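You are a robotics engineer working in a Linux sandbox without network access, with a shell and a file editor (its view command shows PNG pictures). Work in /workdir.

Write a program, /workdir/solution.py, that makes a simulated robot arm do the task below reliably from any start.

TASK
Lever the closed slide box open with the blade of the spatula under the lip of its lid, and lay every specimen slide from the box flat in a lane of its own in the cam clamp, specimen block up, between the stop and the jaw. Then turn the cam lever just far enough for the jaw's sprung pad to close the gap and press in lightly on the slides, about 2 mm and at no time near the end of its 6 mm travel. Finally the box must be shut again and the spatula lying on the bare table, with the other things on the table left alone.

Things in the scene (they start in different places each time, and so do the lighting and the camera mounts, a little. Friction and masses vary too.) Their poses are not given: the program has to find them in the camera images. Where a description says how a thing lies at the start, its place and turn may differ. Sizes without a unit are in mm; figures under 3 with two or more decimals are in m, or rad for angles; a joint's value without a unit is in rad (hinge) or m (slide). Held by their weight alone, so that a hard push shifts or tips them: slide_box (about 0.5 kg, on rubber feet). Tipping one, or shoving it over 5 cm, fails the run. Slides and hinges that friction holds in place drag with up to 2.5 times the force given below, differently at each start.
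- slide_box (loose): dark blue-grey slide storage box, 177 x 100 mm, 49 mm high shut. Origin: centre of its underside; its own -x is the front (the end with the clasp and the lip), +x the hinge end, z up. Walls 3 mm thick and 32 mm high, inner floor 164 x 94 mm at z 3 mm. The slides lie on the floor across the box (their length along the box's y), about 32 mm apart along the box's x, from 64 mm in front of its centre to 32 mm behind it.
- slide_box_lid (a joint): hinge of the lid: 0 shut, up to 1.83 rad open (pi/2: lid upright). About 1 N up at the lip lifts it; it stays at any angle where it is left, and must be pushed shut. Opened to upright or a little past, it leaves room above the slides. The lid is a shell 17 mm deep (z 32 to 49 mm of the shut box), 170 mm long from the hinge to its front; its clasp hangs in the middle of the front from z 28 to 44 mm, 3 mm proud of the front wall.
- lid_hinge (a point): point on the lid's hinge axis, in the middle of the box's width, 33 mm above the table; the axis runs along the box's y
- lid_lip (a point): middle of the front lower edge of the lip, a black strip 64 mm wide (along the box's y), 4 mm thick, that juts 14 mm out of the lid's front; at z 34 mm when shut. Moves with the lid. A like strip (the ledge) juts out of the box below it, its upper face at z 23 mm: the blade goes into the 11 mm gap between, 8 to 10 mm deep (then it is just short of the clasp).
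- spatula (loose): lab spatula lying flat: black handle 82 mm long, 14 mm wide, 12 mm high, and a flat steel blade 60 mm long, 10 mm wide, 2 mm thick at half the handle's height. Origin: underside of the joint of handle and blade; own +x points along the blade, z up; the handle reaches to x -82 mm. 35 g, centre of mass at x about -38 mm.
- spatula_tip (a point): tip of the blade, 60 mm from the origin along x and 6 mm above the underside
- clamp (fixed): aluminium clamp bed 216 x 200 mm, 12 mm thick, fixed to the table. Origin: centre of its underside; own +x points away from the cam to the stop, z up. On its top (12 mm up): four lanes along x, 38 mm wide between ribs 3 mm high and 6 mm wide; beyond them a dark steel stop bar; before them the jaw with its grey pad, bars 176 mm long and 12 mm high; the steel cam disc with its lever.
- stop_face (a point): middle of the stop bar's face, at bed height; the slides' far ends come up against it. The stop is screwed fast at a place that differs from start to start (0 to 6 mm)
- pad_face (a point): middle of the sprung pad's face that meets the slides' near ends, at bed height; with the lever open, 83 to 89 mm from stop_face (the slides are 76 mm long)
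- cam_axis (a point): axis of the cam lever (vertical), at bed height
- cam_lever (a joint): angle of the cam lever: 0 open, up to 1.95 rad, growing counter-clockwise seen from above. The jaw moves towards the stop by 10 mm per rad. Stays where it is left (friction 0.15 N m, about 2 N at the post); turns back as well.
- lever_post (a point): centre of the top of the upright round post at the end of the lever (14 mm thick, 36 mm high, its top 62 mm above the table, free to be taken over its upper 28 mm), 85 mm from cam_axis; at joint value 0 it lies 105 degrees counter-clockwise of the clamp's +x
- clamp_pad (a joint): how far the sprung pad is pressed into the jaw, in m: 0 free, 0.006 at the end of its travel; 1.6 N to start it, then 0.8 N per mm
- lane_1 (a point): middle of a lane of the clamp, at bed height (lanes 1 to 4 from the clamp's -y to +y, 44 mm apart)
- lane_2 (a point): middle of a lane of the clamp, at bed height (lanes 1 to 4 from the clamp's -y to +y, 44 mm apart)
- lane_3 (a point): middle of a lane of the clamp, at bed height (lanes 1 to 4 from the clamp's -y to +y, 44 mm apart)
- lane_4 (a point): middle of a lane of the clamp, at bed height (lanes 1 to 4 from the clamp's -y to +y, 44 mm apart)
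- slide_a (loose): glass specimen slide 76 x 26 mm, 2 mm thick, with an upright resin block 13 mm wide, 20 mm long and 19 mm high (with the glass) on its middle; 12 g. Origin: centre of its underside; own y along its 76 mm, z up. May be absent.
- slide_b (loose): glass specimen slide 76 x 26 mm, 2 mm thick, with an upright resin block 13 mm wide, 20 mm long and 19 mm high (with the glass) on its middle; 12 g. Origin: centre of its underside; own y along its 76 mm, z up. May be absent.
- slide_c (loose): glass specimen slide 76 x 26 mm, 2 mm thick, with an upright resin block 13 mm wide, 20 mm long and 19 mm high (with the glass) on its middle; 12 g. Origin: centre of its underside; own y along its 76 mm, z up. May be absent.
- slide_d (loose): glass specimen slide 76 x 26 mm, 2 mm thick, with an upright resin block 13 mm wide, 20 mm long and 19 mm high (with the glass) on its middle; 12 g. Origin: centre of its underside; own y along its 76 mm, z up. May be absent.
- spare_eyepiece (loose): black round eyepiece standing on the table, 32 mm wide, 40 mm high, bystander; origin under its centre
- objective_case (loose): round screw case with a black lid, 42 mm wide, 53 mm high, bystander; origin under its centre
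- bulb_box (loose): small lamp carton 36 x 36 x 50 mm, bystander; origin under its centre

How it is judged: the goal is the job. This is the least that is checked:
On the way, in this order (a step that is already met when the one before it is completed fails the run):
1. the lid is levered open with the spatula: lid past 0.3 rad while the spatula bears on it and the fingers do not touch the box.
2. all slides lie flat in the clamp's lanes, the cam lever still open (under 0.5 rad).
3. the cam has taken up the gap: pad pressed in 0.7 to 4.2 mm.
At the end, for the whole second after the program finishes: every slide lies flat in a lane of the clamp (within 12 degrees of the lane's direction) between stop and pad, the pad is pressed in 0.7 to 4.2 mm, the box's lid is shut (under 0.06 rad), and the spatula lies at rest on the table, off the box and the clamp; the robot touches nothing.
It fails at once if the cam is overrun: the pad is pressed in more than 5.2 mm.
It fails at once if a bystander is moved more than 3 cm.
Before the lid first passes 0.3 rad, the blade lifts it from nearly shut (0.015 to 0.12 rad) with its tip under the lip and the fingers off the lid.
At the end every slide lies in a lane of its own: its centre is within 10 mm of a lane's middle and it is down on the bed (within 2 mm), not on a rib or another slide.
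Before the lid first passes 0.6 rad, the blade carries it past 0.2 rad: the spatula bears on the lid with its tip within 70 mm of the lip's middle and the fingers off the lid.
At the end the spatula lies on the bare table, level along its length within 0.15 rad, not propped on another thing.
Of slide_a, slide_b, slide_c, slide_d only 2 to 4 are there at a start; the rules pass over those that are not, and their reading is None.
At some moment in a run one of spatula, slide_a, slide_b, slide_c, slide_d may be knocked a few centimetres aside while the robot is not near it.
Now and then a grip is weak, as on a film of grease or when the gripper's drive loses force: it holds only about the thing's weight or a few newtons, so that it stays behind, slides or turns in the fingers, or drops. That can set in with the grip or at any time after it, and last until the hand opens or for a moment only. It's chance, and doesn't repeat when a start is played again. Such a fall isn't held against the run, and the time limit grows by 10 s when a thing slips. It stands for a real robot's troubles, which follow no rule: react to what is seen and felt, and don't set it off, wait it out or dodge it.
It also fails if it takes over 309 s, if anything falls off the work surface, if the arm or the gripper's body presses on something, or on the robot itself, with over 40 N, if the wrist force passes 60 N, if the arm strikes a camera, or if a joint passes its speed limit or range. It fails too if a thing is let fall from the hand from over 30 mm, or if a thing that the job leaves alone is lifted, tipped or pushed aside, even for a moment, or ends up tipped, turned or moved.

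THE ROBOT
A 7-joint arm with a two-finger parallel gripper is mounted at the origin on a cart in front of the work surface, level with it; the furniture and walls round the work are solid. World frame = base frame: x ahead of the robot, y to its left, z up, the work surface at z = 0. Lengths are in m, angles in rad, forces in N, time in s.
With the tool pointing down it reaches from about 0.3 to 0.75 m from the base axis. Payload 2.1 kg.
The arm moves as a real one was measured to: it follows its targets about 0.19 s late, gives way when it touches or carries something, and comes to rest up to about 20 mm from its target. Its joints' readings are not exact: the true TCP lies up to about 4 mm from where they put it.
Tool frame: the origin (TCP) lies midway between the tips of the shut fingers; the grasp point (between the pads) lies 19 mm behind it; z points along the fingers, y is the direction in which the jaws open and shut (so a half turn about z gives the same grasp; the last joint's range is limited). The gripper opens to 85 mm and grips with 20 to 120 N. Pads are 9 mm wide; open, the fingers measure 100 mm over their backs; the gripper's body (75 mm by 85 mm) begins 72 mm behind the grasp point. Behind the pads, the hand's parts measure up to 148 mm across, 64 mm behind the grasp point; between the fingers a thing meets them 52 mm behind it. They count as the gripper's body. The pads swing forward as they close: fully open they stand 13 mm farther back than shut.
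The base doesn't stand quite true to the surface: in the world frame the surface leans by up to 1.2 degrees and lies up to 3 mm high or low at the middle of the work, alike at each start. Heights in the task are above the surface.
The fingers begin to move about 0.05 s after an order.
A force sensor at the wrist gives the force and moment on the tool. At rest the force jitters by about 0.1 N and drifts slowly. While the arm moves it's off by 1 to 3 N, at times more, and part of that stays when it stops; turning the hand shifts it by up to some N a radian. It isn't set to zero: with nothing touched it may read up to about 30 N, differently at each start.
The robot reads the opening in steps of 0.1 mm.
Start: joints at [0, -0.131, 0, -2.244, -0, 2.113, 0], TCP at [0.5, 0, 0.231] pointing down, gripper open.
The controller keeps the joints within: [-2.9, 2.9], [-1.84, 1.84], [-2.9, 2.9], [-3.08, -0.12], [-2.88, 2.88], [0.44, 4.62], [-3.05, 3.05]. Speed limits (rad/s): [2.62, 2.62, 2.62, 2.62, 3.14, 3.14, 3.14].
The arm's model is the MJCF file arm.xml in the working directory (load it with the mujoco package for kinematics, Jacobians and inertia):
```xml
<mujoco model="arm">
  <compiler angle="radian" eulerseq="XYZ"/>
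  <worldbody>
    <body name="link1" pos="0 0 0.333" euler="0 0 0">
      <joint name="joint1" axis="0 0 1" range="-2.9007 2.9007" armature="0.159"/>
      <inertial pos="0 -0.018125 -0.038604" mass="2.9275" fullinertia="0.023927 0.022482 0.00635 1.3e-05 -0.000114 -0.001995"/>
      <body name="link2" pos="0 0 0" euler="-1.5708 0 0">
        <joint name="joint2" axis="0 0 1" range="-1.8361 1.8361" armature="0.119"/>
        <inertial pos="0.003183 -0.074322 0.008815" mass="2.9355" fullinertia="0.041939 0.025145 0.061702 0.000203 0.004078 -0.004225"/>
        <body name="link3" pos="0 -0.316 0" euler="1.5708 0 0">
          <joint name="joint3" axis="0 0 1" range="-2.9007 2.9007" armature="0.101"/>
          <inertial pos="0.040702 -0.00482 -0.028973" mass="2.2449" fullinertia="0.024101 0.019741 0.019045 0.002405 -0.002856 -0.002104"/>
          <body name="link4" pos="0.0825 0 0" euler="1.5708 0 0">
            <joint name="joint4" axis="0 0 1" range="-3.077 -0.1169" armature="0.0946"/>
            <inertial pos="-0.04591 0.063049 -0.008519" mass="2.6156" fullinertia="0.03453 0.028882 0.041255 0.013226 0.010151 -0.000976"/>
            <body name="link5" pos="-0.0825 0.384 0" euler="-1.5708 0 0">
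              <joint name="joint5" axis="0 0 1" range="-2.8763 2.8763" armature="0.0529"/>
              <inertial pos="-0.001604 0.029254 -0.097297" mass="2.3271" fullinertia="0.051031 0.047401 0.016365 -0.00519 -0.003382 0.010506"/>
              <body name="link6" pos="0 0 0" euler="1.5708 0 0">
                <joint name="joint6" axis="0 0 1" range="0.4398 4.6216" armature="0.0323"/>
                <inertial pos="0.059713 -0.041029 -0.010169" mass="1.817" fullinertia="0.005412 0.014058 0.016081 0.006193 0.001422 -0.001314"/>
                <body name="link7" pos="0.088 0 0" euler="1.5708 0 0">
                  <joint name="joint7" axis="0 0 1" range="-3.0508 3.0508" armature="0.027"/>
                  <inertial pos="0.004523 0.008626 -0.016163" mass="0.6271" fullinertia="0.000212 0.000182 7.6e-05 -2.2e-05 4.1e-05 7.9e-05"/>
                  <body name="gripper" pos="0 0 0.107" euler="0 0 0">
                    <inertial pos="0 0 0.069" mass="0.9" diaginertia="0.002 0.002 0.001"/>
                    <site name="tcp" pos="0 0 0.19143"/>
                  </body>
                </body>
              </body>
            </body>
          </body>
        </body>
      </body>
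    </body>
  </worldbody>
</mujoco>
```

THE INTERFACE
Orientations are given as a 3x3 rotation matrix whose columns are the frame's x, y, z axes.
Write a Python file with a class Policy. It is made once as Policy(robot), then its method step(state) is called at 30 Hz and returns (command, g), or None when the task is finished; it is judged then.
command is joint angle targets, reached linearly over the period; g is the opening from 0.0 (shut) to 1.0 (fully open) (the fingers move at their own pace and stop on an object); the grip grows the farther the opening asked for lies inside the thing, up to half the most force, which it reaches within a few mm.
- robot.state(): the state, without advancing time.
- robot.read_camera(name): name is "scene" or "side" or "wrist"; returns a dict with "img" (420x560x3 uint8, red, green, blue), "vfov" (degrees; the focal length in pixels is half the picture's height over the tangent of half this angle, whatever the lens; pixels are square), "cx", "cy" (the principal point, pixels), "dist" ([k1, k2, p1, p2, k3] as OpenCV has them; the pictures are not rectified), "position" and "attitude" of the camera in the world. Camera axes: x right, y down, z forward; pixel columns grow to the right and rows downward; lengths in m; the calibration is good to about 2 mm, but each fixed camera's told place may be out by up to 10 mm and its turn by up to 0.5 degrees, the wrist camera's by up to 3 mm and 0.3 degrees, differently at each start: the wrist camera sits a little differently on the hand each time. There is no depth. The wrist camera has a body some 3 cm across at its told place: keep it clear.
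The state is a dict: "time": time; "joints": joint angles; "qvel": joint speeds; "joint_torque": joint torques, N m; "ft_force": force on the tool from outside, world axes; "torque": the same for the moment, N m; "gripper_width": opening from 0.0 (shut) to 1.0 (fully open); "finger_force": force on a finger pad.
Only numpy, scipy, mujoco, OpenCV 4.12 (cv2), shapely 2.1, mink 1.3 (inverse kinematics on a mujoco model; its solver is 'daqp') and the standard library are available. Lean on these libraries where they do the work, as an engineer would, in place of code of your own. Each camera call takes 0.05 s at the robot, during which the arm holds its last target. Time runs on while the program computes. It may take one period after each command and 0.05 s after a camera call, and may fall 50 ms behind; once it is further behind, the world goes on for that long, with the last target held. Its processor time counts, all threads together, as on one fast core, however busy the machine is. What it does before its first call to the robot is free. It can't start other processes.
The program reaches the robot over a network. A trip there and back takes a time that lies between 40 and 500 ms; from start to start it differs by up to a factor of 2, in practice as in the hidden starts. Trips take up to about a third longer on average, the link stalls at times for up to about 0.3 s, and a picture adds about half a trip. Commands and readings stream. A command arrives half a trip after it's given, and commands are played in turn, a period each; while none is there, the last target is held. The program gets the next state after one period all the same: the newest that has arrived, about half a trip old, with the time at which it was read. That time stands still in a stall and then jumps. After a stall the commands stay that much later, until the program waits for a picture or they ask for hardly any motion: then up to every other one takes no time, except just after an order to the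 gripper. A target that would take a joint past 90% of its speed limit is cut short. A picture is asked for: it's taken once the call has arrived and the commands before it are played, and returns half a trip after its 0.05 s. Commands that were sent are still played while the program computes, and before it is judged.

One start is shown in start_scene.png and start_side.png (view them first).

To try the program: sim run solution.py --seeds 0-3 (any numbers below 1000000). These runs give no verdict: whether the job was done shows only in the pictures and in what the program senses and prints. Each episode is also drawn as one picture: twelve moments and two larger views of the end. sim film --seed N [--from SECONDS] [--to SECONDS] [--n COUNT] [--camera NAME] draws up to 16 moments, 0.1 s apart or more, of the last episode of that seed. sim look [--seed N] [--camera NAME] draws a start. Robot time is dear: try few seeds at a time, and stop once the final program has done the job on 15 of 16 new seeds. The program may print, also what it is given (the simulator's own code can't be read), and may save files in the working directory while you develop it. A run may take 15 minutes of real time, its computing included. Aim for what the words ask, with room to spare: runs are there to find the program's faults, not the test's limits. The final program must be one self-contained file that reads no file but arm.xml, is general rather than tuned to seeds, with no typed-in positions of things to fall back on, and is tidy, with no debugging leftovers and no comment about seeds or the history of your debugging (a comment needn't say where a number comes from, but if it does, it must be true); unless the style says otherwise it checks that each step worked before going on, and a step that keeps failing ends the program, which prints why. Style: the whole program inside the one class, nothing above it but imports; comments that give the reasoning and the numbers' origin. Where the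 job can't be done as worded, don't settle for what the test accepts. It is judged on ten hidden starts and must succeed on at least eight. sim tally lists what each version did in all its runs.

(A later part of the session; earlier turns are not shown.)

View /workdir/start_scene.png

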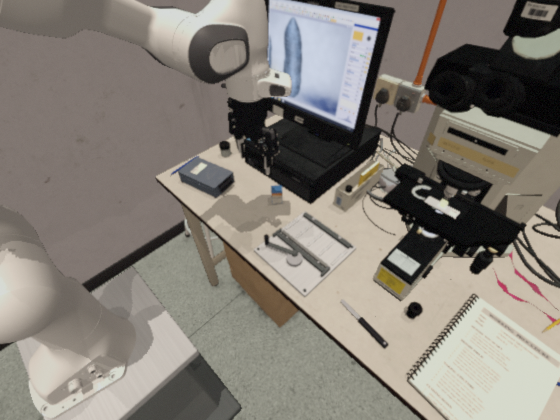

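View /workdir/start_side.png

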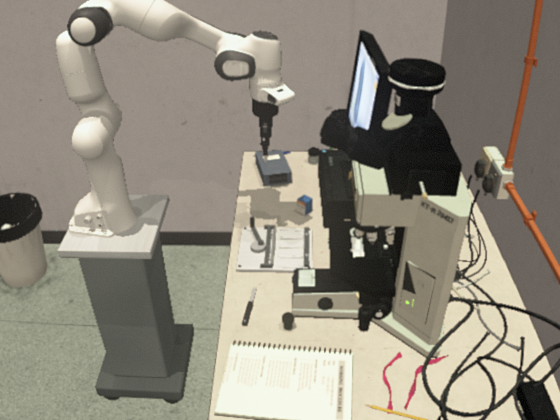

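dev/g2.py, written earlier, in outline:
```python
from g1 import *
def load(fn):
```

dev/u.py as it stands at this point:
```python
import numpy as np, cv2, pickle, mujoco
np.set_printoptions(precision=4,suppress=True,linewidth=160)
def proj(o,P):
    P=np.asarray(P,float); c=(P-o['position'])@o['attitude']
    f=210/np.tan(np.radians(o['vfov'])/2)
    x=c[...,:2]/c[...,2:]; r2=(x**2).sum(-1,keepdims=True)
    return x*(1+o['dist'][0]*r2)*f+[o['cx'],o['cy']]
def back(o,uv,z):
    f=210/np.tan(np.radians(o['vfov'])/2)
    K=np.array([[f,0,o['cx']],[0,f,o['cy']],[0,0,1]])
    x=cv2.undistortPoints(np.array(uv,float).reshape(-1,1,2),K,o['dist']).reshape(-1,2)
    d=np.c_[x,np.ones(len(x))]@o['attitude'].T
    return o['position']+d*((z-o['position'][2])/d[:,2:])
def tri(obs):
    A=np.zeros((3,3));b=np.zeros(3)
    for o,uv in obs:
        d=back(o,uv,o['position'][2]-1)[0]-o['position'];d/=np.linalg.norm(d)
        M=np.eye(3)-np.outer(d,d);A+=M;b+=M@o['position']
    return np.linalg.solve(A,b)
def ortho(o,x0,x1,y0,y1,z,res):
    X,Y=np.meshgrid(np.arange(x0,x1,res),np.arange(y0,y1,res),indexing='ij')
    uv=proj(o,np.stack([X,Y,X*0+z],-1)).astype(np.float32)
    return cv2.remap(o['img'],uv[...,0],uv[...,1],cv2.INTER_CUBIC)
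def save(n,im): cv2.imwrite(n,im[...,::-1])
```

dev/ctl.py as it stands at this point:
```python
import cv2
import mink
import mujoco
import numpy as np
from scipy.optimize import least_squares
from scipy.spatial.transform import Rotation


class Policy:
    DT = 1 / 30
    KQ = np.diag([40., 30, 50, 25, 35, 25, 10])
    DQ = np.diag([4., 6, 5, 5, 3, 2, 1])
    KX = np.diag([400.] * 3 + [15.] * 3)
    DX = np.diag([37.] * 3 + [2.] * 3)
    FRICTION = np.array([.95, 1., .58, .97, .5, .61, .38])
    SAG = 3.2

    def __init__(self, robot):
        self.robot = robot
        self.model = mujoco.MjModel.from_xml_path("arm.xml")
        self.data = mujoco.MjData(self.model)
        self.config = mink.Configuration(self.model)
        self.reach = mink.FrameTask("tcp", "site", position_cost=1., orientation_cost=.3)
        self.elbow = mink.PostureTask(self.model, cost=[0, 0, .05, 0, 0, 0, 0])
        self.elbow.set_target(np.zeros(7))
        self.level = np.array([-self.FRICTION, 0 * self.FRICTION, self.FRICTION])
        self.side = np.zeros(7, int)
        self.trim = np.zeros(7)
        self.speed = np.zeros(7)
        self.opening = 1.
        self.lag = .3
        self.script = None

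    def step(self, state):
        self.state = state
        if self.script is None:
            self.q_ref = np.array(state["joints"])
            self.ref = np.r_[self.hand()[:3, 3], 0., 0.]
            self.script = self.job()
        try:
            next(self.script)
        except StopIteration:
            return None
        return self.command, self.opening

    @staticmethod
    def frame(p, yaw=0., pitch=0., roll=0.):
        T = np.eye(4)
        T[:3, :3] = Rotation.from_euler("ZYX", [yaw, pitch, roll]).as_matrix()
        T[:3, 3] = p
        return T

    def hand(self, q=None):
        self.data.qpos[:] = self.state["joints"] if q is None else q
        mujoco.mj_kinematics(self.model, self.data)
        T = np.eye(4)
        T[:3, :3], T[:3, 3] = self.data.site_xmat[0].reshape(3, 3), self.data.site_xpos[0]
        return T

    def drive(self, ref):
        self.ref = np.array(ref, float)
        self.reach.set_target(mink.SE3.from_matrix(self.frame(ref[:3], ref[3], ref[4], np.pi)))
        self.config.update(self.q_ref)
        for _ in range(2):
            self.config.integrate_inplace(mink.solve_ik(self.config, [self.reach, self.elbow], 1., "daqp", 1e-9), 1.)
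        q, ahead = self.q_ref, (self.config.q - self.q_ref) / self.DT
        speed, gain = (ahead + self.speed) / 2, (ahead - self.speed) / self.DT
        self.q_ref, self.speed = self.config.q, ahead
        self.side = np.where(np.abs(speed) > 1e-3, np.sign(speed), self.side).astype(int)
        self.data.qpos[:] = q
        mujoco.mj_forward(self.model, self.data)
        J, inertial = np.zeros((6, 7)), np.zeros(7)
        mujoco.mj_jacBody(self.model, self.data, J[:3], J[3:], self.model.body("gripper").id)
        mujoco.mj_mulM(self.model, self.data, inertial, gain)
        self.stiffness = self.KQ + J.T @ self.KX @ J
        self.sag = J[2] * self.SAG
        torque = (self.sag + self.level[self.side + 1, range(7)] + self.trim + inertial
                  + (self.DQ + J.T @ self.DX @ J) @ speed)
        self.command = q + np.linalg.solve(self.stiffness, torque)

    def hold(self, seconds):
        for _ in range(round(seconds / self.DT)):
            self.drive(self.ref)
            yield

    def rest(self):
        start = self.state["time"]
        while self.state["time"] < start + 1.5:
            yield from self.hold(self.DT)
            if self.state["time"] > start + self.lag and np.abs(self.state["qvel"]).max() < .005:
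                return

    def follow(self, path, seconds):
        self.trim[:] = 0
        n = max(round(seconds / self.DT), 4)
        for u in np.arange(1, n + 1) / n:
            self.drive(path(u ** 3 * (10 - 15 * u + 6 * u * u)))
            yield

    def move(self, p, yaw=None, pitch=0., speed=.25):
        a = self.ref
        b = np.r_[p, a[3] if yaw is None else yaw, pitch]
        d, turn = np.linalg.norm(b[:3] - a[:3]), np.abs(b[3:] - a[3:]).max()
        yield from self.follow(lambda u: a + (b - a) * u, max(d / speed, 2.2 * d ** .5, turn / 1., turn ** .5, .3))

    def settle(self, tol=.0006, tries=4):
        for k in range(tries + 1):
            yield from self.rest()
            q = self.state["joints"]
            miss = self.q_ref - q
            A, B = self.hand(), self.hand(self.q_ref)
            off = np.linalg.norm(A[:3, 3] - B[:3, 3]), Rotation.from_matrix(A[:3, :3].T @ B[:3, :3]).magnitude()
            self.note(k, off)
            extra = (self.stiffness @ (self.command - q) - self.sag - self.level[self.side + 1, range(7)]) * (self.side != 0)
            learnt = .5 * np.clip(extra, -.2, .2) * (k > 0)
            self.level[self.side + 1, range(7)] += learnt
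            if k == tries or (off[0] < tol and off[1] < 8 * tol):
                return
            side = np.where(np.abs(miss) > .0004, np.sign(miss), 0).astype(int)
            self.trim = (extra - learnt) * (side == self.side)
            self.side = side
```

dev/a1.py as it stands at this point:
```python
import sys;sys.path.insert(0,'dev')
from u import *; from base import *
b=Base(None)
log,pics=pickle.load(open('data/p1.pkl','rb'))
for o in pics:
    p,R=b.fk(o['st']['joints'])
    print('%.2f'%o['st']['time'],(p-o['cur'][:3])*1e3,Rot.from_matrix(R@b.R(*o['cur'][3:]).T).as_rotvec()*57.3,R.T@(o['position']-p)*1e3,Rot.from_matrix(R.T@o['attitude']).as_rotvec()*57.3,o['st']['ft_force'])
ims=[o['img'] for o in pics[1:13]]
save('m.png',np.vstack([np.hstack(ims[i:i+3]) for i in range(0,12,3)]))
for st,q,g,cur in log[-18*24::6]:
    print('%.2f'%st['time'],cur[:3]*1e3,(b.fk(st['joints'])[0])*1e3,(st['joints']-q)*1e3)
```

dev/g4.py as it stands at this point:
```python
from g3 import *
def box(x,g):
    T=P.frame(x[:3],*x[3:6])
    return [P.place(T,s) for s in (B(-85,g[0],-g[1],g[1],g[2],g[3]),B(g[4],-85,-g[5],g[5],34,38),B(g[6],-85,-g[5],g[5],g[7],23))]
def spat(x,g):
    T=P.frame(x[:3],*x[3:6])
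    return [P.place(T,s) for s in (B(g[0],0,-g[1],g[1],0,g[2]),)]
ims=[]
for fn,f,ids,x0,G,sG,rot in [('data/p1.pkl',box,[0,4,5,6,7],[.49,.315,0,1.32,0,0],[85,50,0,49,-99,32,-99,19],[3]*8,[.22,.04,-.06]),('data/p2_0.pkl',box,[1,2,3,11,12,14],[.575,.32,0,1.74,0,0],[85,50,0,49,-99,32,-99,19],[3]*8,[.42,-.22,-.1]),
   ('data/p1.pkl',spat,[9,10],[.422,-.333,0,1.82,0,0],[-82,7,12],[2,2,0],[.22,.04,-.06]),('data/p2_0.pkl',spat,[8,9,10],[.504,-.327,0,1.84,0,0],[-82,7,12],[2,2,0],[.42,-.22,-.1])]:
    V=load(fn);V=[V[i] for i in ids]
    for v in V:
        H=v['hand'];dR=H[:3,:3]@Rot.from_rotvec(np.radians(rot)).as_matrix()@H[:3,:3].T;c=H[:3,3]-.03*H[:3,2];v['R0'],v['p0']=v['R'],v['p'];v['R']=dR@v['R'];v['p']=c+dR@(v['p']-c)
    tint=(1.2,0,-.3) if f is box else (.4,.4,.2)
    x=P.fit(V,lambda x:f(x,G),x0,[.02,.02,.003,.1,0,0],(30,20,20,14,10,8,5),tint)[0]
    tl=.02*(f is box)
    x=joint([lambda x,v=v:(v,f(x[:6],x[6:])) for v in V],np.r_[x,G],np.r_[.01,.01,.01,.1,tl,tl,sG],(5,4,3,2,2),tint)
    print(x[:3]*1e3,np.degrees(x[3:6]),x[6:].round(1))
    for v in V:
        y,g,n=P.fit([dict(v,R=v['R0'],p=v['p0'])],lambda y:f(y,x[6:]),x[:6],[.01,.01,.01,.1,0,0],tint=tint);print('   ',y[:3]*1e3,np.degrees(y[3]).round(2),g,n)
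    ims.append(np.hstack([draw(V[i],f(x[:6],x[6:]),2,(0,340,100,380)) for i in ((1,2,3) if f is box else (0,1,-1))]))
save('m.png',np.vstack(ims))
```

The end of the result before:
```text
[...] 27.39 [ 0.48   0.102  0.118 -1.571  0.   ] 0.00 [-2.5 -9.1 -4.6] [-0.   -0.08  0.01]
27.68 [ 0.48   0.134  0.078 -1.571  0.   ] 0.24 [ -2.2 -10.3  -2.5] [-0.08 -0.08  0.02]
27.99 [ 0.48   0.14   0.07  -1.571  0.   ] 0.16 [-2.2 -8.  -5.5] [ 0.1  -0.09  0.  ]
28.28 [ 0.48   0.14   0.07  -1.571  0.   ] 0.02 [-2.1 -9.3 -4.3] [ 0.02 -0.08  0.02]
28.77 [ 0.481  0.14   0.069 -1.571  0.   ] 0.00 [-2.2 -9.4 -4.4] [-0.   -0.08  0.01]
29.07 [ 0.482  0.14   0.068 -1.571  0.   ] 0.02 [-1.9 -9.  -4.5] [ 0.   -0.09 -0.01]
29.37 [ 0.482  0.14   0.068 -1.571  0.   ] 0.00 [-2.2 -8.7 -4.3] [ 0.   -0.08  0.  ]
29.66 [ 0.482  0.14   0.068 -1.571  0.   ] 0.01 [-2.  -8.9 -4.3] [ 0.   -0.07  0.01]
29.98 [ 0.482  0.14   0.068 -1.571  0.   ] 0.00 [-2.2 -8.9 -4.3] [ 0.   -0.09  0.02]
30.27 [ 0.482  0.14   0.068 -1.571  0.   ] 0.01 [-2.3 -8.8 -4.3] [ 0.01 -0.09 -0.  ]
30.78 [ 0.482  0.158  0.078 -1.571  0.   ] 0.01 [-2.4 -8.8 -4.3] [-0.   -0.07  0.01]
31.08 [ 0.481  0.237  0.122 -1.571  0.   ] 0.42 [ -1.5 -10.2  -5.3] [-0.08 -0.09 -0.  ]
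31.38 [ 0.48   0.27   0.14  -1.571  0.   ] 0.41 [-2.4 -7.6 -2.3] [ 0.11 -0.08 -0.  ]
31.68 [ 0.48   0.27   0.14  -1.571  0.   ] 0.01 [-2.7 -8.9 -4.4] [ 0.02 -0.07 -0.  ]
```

```bash
cd /workdir; python - <<'E'
s=open('dev/ctl.py').read()
s=s.replace("""    FRICTION = np.array([.95, 1., .58, .97, .5, .61, .38])
""","""    FRICTION = np.array([.92, 1.08, .66, .88, .83, .61, .37])
    BIAS = np.array([.07, .0, .07, .2, .1, .08, 0.])
""").replace("self.sag = J[2] * self.SAG","self.sag = J[2] * self.SAG + self.BIAS").replace("import numpy as np\n","import numpy as np\nimport shapely\n").replace("        self.script = None\n","        self.script = None\n        self.eye = np.zeros(3)\n")
open('dev/ctl.py','w').write(s)
E
cat > dev/job1.py <<'E'

    def look(self):
        yield from self.rest()
        shot = self.robot.read_camera("wrist")
        return self.digest(shot, self.robot.state())

    def calibrate(self, views):
        def pads(x):
            return [self.block(-4.5, 4.5, s * 42.5, s * 43.8, -52, -13) - x for s in (-1, 1)]
        clear = np.zeros_like(views[0]["clear"])
        clear[:300] = 1
        own = [dict(v, R=v["hand"][:3, :3].T @ v["R"], p=self.place(np.linalg.inv(v["hand"]), v["p"]), clear=clear) for v in views]
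        self.eye, good, seen = self.fit(own, pads, [0, 0, 0], [.003] * 3, (10, 8, 5, 3, 2))
        for v in views:
            v["p"] = v["p"] + v["hand"][:3, :3] @ self.eye
        print("eye", self.eye * 1e3, good, seen)

    BENCH = (.39, .68, -.52, .47)
    CELL = .002

    def chart(self, views, height, feature):
        x0, x1, y0, y1 = self.BENCH
        grid = np.stack(np.meshgrid(np.arange(x0, x1, self.CELL), np.arange(y0, y1, self.CELL), height, indexing="ij"), -1)[:, :, 0]
        total, count = np.zeros((2, *grid.shape[:2]), np.float32)
        for view in views:
            uv = self.project(view, grid)
            seen = self.sample(view["clear"], uv, cv2.INTER_NEAREST)
            if seen.any():
                img = self.sample(view["img"], uv)
                img[seen == 0] = np.median(img[seen > 0], axis=0)
                total += feature(img) * seen
                count += seen
        return total / np.maximum(count, 1)

    @staticmethod
    def darkness(img):
        grey = img.mean(2) + 5
        around = cv2.morphologyEx(grey, cv2.MORPH_CLOSE, cv2.getStructuringElement(cv2.MORPH_ELLIPSE, (17, 17)))
        return np.clip(.85 - grey / around, 0, .55)

    @staticmethod
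    def blueness(img):
        blue = (img[..., 2] - img[..., 0]) / (img[..., 2] + img[..., 0] + 20)
        return blue - np.median(blue)

    def search(self, chart, solids, yaws, border=.012):
        half = int((np.linalg.norm(np.vstack(solids)[:, :2], axis=1).max() + border) / self.CELL) + 1
        grow = cv2.getStructuringElement(cv2.MORPH_ELLIPSE, (2 * round(border / self.CELL) + 1,) * 2)
        best, turn = np.full(chart.shape, -np.inf), np.zeros(chart.shape)
        for yaw in yaws:
            shape = np.zeros((2 * half + 1,) * 2, np.uint8)
            for solid in solids:
                uv = self.place(self.frame([0, 0, 0], yaw), solid)[:, 1::-1] / self.CELL + half
                cv2.fillConvexPoly(shape, cv2.convexHull(np.round(uv * 16).astype(np.int32)), 1, shift=4)
            ring = cv2.dilate(shape, grow) - shape
            score = cv2.filter2D(chart, -1, shape / shape.sum() - ring / ring.sum(), borderType=cv2.BORDER_CONSTANT)
            turn[score > best] = yaw
            best = np.maximum(best, score)
        i, j = np.nonzero((best == cv2.dilate(best, np.ones((15, 15)))) & (best > 0))
        order = np.argsort(-best[i, j])[:4]
        return [(self.BENCH[0] + a * self.CELL, self.BENCH[2] + b * self.CELL, turn[a, b], best[a, b]) for a, b in zip(i[order], j[order])]

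    def pose(self, x):
        return self.frame(x[:3], *x[3:6])

    def clamp_solids(self, x):
        lever, stop, press = x[6:]
        jaw = -18.4 + 10 * lever
        B, C, L = self.block, self.pillar, self.frame([-.0432, 0, 0], np.radians(105) + lever)
        solids = [B(stop, stop + 13.7, -88, 88, 12, 23.5), B(jaw + 6 - press, jaw + 14 - press, -85.7, 85.7, 12, 24), B(jaw - 12, jaw, -88, 88, 12, 24)]
        solids += [self.place(L, s) for s in (C(85, 0, 6.9, 26, 62), B(0, 85, -6, 6, 27, 30), C(0, 0, 9, 27, 34))]
        solids += [B(-39, -5.6, s * 89.4, s * 95.4, 12, 25.7) for s in (-1, 1)]
        solids += [C(a * 98.2, b * 90, 4.4, 12, 14.5) for a in (-1, 1) for b in (-1, 1)]
        T = self.pose(x)
        return [self.place(T, s) for s in solids]

    def lid_frame(self, angle):
        return self.frame([.085, 0, .033], 0, angle)

    def box_solids(self, x):
        T, B = self.pose(x), self.block
        L = T @ self.lid_frame(x[6])
        return [self.place(L, B(-170, 0, -50, 50, -1, 16)), self.place(L, B(-184, -170, -32, 32, 1, 5)),
                self.place(T, B(-85, 85, -50, 50, 1, 32)), self.place(T, B(-99, -85, -32, 32, 19, 23))]

    def handle_solids(self, x):
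        return [self.place(self.pose(x), self.block(-81.5, -.5, -6.6, 6.6, .5, 11.5))]

    BOX_TINT = (1.2, 0, -.3)

    def find_box(self, views):
        x, y, yaw, score = self.search(np.clip(self.chart(views, .049, self.blueness), 0, .15), [self.block(-85, 85, -50, 50, 0, 49)], np.arange(0, np.pi, .07))[0]
        fits = [self.fit(views, self.box_solids, [x, y, 0, yaw + flip, 0, 0, 0], [.01, .01, .003, .1, 0, 0, 0], (10, 8, 5, 3, 2), self.BOX_TINT) for flip in (0, -np.pi)]
        x, good, seen = max(fits, key=lambda f: f[1].sum())
        print("box", score, x, good, seen, [f[1].sum() for f in fits])
        return x

    def find_clamp(self, views):
        x0 = np.r_[np.zeros(6), .15, 82, 0]
        x, y, yaw, score = self.search(self.chart(views, .024, self.darkness), self.clamp_solids(x0), np.arange(-1, 1, .04))[0]
        x0[[0, 1, 3]] = x, y, yaw
        x, good, seen = self.fit(views, self.clamp_solids, x0, [.01, .01, .003, .1, .01, .01, .2, 3, 0], (10, 8, 6, 4, 3, 2))
        print("clamp", score, x, good, seen)
        return x

    def find_carton(self, views):
        x, y, yaw, score = self.search(np.clip(self.chart(views, .05, self.blueness) - .25, 0, .15), [self.block(-18, 18, -18, 18, 0, 50)], np.arange(0, np.pi / 2, .3))[0]
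        print("carton", x, y, score)
        return np.array([x, y])

    def find_spatula(self, views):
        chart = self.chart(views, .01, self.darkness)
        cands = self.search(chart, [self.block(-41, 41, -6, 6, 0, 12)], np.arange(0, np.pi, .07), .008)
        out = []
        for x, y, yaw, score in cands:
            if np.abs(self.place(np.linalg.inv(self.pose(self.clamp)), [x, y, 0])[:2]).max() < .11:
                continue
            for a in (yaw, yaw - np.pi):
                f, good, seen = self.fit(views, self.handle_solids, [x + .041 * np.cos(a), y + .041 * np.sin(a), 0, a, 0, 0], [.01, .01, 0, .1, 0, 0], (6, 4, 3, 2))
                dot = 0
                for v in views:
                    uv = self.project(v, self.place(self.pose(f), [[[-.075, 0, .012], [-.007, 0, .012]]]))
                    if self.sample(v["clear"], uv, cv2.INTER_NEAREST).all():
                        dot += -np.diff(self.sample(v["img"], uv).mean(2)[0])[0]
                print("  spatula", score, f, good, seen, dot)
                out.append((score, dot, f))
        return max(out, key=lambda o: o[:2])[2]

    def force(self):
        forces = []
        for _ in range(5):
            yield from self.hold(self.DT)
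            forces.append(self.state["ft_force"])
        return np.mean(forces, axis=0)

    def touch(self, z, depth=.012, push=1.2):
        free = yield from self.force()
        for level in np.arange(z - .002, z - depth, -.003):
            yield from self.move([*self.ref[:2], level], speed=.04)
            yield from self.rest()
            load = (yield from self.force()) - free
            height = self.hand()[2, 3]
            print("   touch", level, height, load)
            if load[2] > push:
                return height

    def grip(self, width):
        self.opening = width / 85
        yield from self.hold(self.lag)
        for _ in range(12):
            before = self.state["gripper_width"], self.state["time"]
            yield from self.hold(.1)
            if abs(self.state["gripper_width"] - before[0]) < .002 and self.state["time"] > before[1] + .05:
                break
        return self.state["gripper_width"] * 85

    def go(self, p, yaw=None, speed=.25, tol=.0006):
        yield from self.move(p, yaw, speed=speed)
        yield from self.settle(tol)

    def job(self):
        h = np.pi / 2
        views = []
        for p in ([.52, .26, .22], [.52, .03, .22], [.52, -.17, .22], [.46, -.40, .2]):
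            yield from self.move(p, -h, speed=.3)
            views.append((yield from self.look()))
        self.calibrate(views)
        self.box, self.clamp, self.carton = self.find_box(views[:2]), self.find_clamp(views[1:3]), self.find_carton(views)
        sp = self.find_spatula(views[2:])
        # pick the spatula
        G = .03
        self.opening = 32 / 85
        yield from self.move(self.place(self.pose(sp), [-.1, 0, .07]), sp[3] - np.pi)
        v = yield from self.look()
        sp, good, seen = self.fit([v], self.handle_solids, sp, [.01, .01, 0, .1, 0, 0]); print(sp, good, seen)
        yield from self.go(self.place(self.pose(sp), [-G, 0, .025]), sp[3] - np.pi)
        yield from self.look()
        z = yield from self.touch(-.0007)
        sp[2] = z + .0007
        sp, good, seen = self.fit([v], self.handle_solids, sp, [.01, .01, 0, .1, 0, 0]); print(sp, good, seen)
        yield from self.go(self.place(self.pose(sp), [-G, 0, .002]), sp[3] - np.pi)
        print("width", (yield from self.grip(0)))
        yield from self.look()
        held = np.linalg.inv(self.hand()) @ self.pose(sp)
        print(held)
        home = self.ref.copy()
        yield from self.move([*self.ref[:2], .09])
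        yield from self.look()
        T = self.pose(self.box)
        # approach
        post = self.place(self.pose(self.clamp), [-.0432 + .085 * np.cos(np.radians(105) + self.clamp[6]), .085 * np.sin(np.radians(105) + self.clamp[6]), 0])
        things = shapely.Point(self.carton).buffer(.026) | shapely.Point(post[:2]).buffer(.007)
        plans = []
        for off in np.linspace(-.02, .02, 9):
            for turn in np.linspace(-.5, .5, 21):
                S = T @ self.frame([-.09, off, 0], turn)
                body = shapely.LineString(self.place(S, [[0, 0, 0], [-.162, 0, 0]])[:, :2]).buffer(.007) | shapely.LineString(self.place(S, [[-.09, 0, 0], [-.11, 0, 0]])[:, :2]).buffer(.022)
                gap = body.distance(things)
                plans.append((100 * max(.015 - gap, 0) + abs(turn) + 5 * abs(off), off, turn, gap))
        _, off, turn, gap = min(plans); print("plan", off, turn, gap)
        def at(r, a, lift=0):
            T = self.pose(self.box)
            tip = self.place(T @ self.lid_frame(a), [-r, off, lift])
            yaw = self.box[3] + turn - np.pi
            return np.r_[tip - self.frame([0, 0, 0], yaw, 0, np.pi)[:3, :3] @ self.place(held, [.06, 0, .006]), yaw, 0]
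        p = at(.2, 0, .055)
        yield from self.move(p[:3], p[3])
        v = yield from self.look()
        self.box, good, seen = self.fit([v], self.box_solids, self.box, [.01, .01, .004, .1, 0, 0, 0], tint=self.BOX_TINT); print(self.box, good, seen)
        p = at(.196, 0, .015)
        yield from self.go(p[:3], p[3])
        v = yield from self.look()
        self.box, good, seen = self.fit([v], self.box_solids, self.box, [.01, .01, .004, .1, 0, 0, 0], tint=self.BOX_TINT); print(self.box, good, seen)
        p = at(.177, 0, .012)
        yield from self.go(p[:3], p[3])
        yield from self.look()
        z = yield from self.touch(at(.177, 0, .006)[2])
        dz = z - at(.177, 0, .006)[2]; print("lip dz", dz)
        yield from self.look()
        yield from self.move(at(.196, 0, .012)[:3])
        yield from self.go(at(.194, 0, -.0045 + dz)[:3])
        yield from self.look()
        f0 = yield from self.force()
        yield from self.go(at(.175, 0, -.0045 + dz)[:3], speed=.03)
        print("in", (yield from self.force()) - f0)
        yield from self.look()
        for a0, a1, T in ((-.026, .2, 1.5), (.2, .6, 1.5), (.6, 1.2, 2), (1.2, 1.74, 2)):
            def path(u):
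                a = a0 + (a1 - a0) * u
                return at(.175 + .002 * max(a, 0), a) + [0, 0, dz, 0, 0]
            yield from self.follow(path, T)
            yield from self.look()
            print(a1, (yield from self.force()) - f0, (self.hand()[:3, 3] - self.ref[:3]) * 1e3)
        yield from self.move(at(.178, 1.5)[:3])
        yield from self.look()
        yield from self.move([*home[:2], .09], home[3])
        yield from self.go([*home[:2], home[2] + .008])
        yield from self.touch(home[2])
        yield from self.grip(32)
        yield from self.move([*home[:2], .1])
        yield from self.look()
        T = self.pose(self.box)
        yield from self.move(self.place(T, [-.12, 0, .16]), self.box[3])
        yield from self.look()
        for p in ([0.02, 0, .2], [0.02, 0, .1], [.02, -.03, .06], [-.02, 0, .06]):
            yield from self.move(self.place(T, p))
            yield from self.look()
        yield from self.move(self.place(T, [-.1, 0, .12]))
E
cat > dev/tail.py <<'E'


import glob as _g, pickle as _p, time as _t
np.set_printoptions(precision=4, suppress=True, linewidth=200)
class Policy(Policy):
    def note(s, k, off): s.notes.append((s.state["time"], k, off))
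    def __init__(s, robot):
        super().__init__(robot); s.pics = []; s.log = []; s.notes = []; s.marks = []
    def digest(s, shot, state):
        s.pics.append(dict(shot, st=state, name='wrist', eye=s.eye.copy(), box=getattr(s,'box',None), clamp=getattr(s,'clamp',None)))
        return super().digest(shot, state)
    def dump(s):
        key = '%.4f' % s.log[0][0]['ft_force'][0] if s.log else 'x'
        n = 'data/r_%03d_%s.pkl' % (len(_g.glob('data/r_*')), key)
        _p.dump((s.log, s.pics, s.notes), open(n, 'wb')); print('saved', n)
    def step(s, state):
        try: o = super().step(state)
        except Exception:
            import traceback; print(traceback.format_exc()); o = None
        if o is None: s.dump()
        else: s.log.append((state, o[0].copy(), o[1], s.ref.copy()))
        return o
E
cat dev/ctl.py dev/vis.py dev/job1.py > dev/pv.py; cat dev/pv.py dev/tail.py > dev/p3.py
cat > dev/t1.py <<'E'
from g2 import *
import time
for fn,a,b,c in [('data/p1.pkl',[4,5],[1,8],[9]),('data/p2_0.pkl',[1,14],[0,7],[8])]:
    V=load(fn);t=time.process_time()
    P.box=P.find_box([V[i] for i in a]);P.clamp=P.find_clamp([V[i] for i in b]);P.find_carton(V[:5]);print(P.find_spatula([V[i] for i in c]),time.process_time()-t)
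E
python dev/t1.py
```

```text
box 0.11206905543804169 [ 0.4968  0.2966 -0.0012  1.364   0.      0.      0.    ] [125.   7.  27.  43.] [134  17  39  48] [np.float64(202.0), np.float64(153.0)]
clamp 0.33719494938850403 [ 0.5348 -0.0794 -0.0016  0.144   0.0002 -0.009   0.1357 81.9848  0.    ] [202. 153. 152.  27.  91.  19.  21.  28.  21.   0.  15.   0.] [209 166 157  38  95  23  43  36  32   0  22   0]
carton 0.62 0.09599999999999997 0.13370586931705475
  spatula 0.477354496717453 [ 0.4278 -0.3346  0.      1.7975  0.      0.    ] [60.] [60] 92.64616
  spatula 0.477354496717453 [ 0.4462 -0.4145  0.     -1.3441  0.      0.    ] [60.] [60] -92.64616
  spatula 0.31690314412117004 [ 0.618  -0.4319  0.      3.133   0.      0.    ] [38.] [59] -4.067384
  spatula 0.31690314412117004 [ 0.7    -0.4326  0.     -0.0088  0.      0.    ] [38.] [59] 4.092448
  spatula 0.26047036051750183 [ 0.7031 -0.3366  0.     -0.0142  0.      0.    ] [30.] [61] -3.3125
  spatula 0.26047036051750183 [ 0.6211 -0.3354  0.     -3.1555  0.      0.    ] [30.] [61] 3.4375
  spatula 0.25949326157569885 [ 0.6284 -0.3285  0.      1.5365  0.      0.    ] [32.] [63] -0.25
  spatula 0.25949326157569885 [ 0.6256 -0.4105  0.     -1.6056  0.      0.    ] [33.] [63] 0.25
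[ 0.4278 -0.3346  0.      1.7975  0.      0.    ] 4.415487196999999
box 0.09545528888702393 [0.5641 0.3045 0.0014 1.7228 0.     0.     0.    ] [202.  18.  49.   1.] [270  31 124   3] [np.float64(270.0), np.float64(217.0)]
clamp 0.27625831961631775 [ 0.5357 -0.1002  0.0012 -0.0643  0.007  -0.0033  0.1899 84.1488  0.    ] [167. 124. 143.  32. 112.  25.  22.  44.  10.   5.   9.   9.] [229 210 200  46 125  36  47  51  26  18   9  10]
carton 0.5940000000000001 0.12 0.11649947613477707
  spatula 0.4569527804851532 [ 0.5085 -0.3685  0.      1.8859  0.      0.    ] [39.] [46] 0
  spatula 0.4569527804851532 [ 0.534  -0.4464  0.     -1.2557  0.      0.    ] [39.] [46] 0
  spatula 0.3510287404060364 [ 0.6024 -0.3736  0.      3.0974  0.      0.    ] [38.] [61] -1.0989571
  spatula 0.3510287404060364 [ 0.6843 -0.3772  0.     -0.0438  0.      0.    ] [38.] [61] 1.0885429
  spatula 0.18879008293151855 [ 0.6004 -0.4583  0.      2.8019  0.      0.    ] [5.] [27] 0
  spatula 0.18879008293151855 [ 0.6795 -0.486   0.     -0.2941  0.      0.    ] [4.] [20] 0
  spatula 0.18523620069026947 [ 0.6373 -0.4821  0.      3.1714  0.      0.    ] [10.] [39] 0
  spatula 0.18523620069026947 [ 0.7189 -0.4797  0.      0.0311  0.      0.    ] [10.] [38] 0
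[ 0.5085 -0.3685  0.      1.8859  0.      0.    ] 3.742363827
```

```bash
cd /workdir; sed -i 's/        self.robot = robot$/        cv2.setNumThreads(1)\n        self.robot = robot/' dev/ctl.py; cat dev/ctl.py dev/vis.py dev/job1.py > dev/pv.py; cat dev/pv.py dev/tail.py > dev/p3.py; python dev/t1.py | tail -1; sim run dev/p3.py --seeds 0
cat > dev/sheet.py <<'E'
import sys,glob;sys.path.insert(0,'dev')
from u import *
fn=glob.glob('data/r_%03d_*'%int(sys.argv[1]))[0]
pics=pickle.load(open(fn,'rb'))[1]
ids=eval(sys.argv[2]) if len(sys.argv)>2 else range(len(pics))
W=int(sys.argv[3]) if len(sys.argv)>3 else 4
ims=[]
for i in ids:
    if i>=len(pics):break
    im=cv2.resize(pics[i]['img'],(1800//W,1350//W),interpolation=cv2.INTER_CUBIC if W<4 else cv2.INTER_AREA);cv2.putText(im,'%d t=%.1f'%(i,pics[i]['st']['time']),(5,im.shape[0]-8),0,.6,(255,255,0),2);ims.append(im)
ims+=[ims[0]*0]*(-len(ims)%W)
save('m.png',np.vstack([np.hstack(ims[i:i+W]) for i in range(0,len(ims),W)]))
E
python dev/sheet.py 0 'range(4,28)'
```

View /workdir/m.png

```text
[ 0.5085 -0.3685  0.      1.8859  0.      0.    ] 3.4741255349999998
seed 0: ran (65.44 s, 2.25 s of it while the program computed)
  peaks (forces smoothed over 0.04 s; joint_speed as a share of its limit): {'wrist_N': 12.69, 'joint_speed': 0.66}
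  printed:
    eye [-1.8583  1.0583  0.304 ] [104. 112.] [104 116]
    box 0.11224161088466644 [0.4954 0.295  0.     1.3597 0.     0.     0.    ] [153.  26.  40.   5.] [155  29  67  27] [np.float64(224.0), np.float64(179.0)]
    clamp 0.32852691411972046 [ 0.5317 -0.0808 -0.001   0.1412  0.0009 -0.0031  0.1344 80.794   0.    ] [124. 149. 174.  35.  94.  25.  19.  39.   0.  10.   3.   0.] [164 175 180  39  97  26  19  40   0  11   3   0]
    carton 0.618 0.09399999999999997 0.13449104130268097
      spatula 0.46830448508262634 [ 0.4253 -0.3354  0.      1.7946  0.      0.    ] [61.] [67] 82.95963
      spatula 0.46830448508262634 [ 0.4435 -0.4154  0.     -1.3471  0.      0.    ] [60.] [67] -82.819664
      spatula 0.4199267625808716 [ 0.5965 -0.4558  0.      3.0408  0.      0.    ] [23.] [56] -0.98339844
      spatula 0.4199267625808716 [ 0.6782 -0.4634  0.     -0.09    0.      0.    ] [24.] [56] 0.71354103
      spatula 0.3997264504432678 [0.6797 0.02   0.     1.3933 0.     0.    ] [7.] [62] 150.64453
      spatula 0.3997264504432678 [ 0.679  -0.061   0.     -1.5669  0.      0.    ] [26.] [61] -149.30664
    [ 0.4271 -0.3336  0.      1.7977  0.      0.    ] [88.] [93]
       touch -0.0027 0.0013522223544631118 [-1.6904  1.4177  4.7998]
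    [ 0.4273 -0.3337  0.0021  1.7971  0.      0.    ] [88.] [94]
    width 10.095491803278687
    [[-1.      0.0012 -0.0007 -0.0301]
     [ 0.0012  1.     -0.0013  0.    ]
     [ 0.0007 -0.0013 -1.      0.0021]
     [ 0.      0.      0.      1.    ]]
    plan 0.0 0.0 0.04843219599014635
    [ 0.4938  0.2976 -0.0016  1.3655  0.      0.      0.    ] [27.  9. 22. 34.] [30 10 22 39]
    [ 0.4937  0.2984 -0.0013  1.3666  0.      0.      0.    ] [21. 14. 26. 42.] [26 14 26 42]
       touch 0.03178929953876973 0.03298048650651947 [-0.4795 -0.2921  2.2421]
    lip dz -0.0008088130322502635
    in [ 0.1867  0.0623 -0.199 ]
    0.2 [ 0.2958 -0.4539 -1.1659] [-0.7608 -1.1427 -1.9063]
    0.6 [ 0.2669 -1.4612 -1.0918] [-1.7214 -2.7248 -1.9084]
    1.2 [-0.7064 -1.2256  0.4842] [-1.0743 -2.9039 -0.3422]
    1.74 [-0.5079 -0.7735  0.8099] [-0.2558 -1.8712  0.9432]
       touch 0.002052222354463112 0.004097026773797752 [-0.2824  0.5994  1.9395]
    saved data/r_000_5.3294.pkl
seed 0 drawn, picture: /workdir/pics/film_4_0.png
1 run
```

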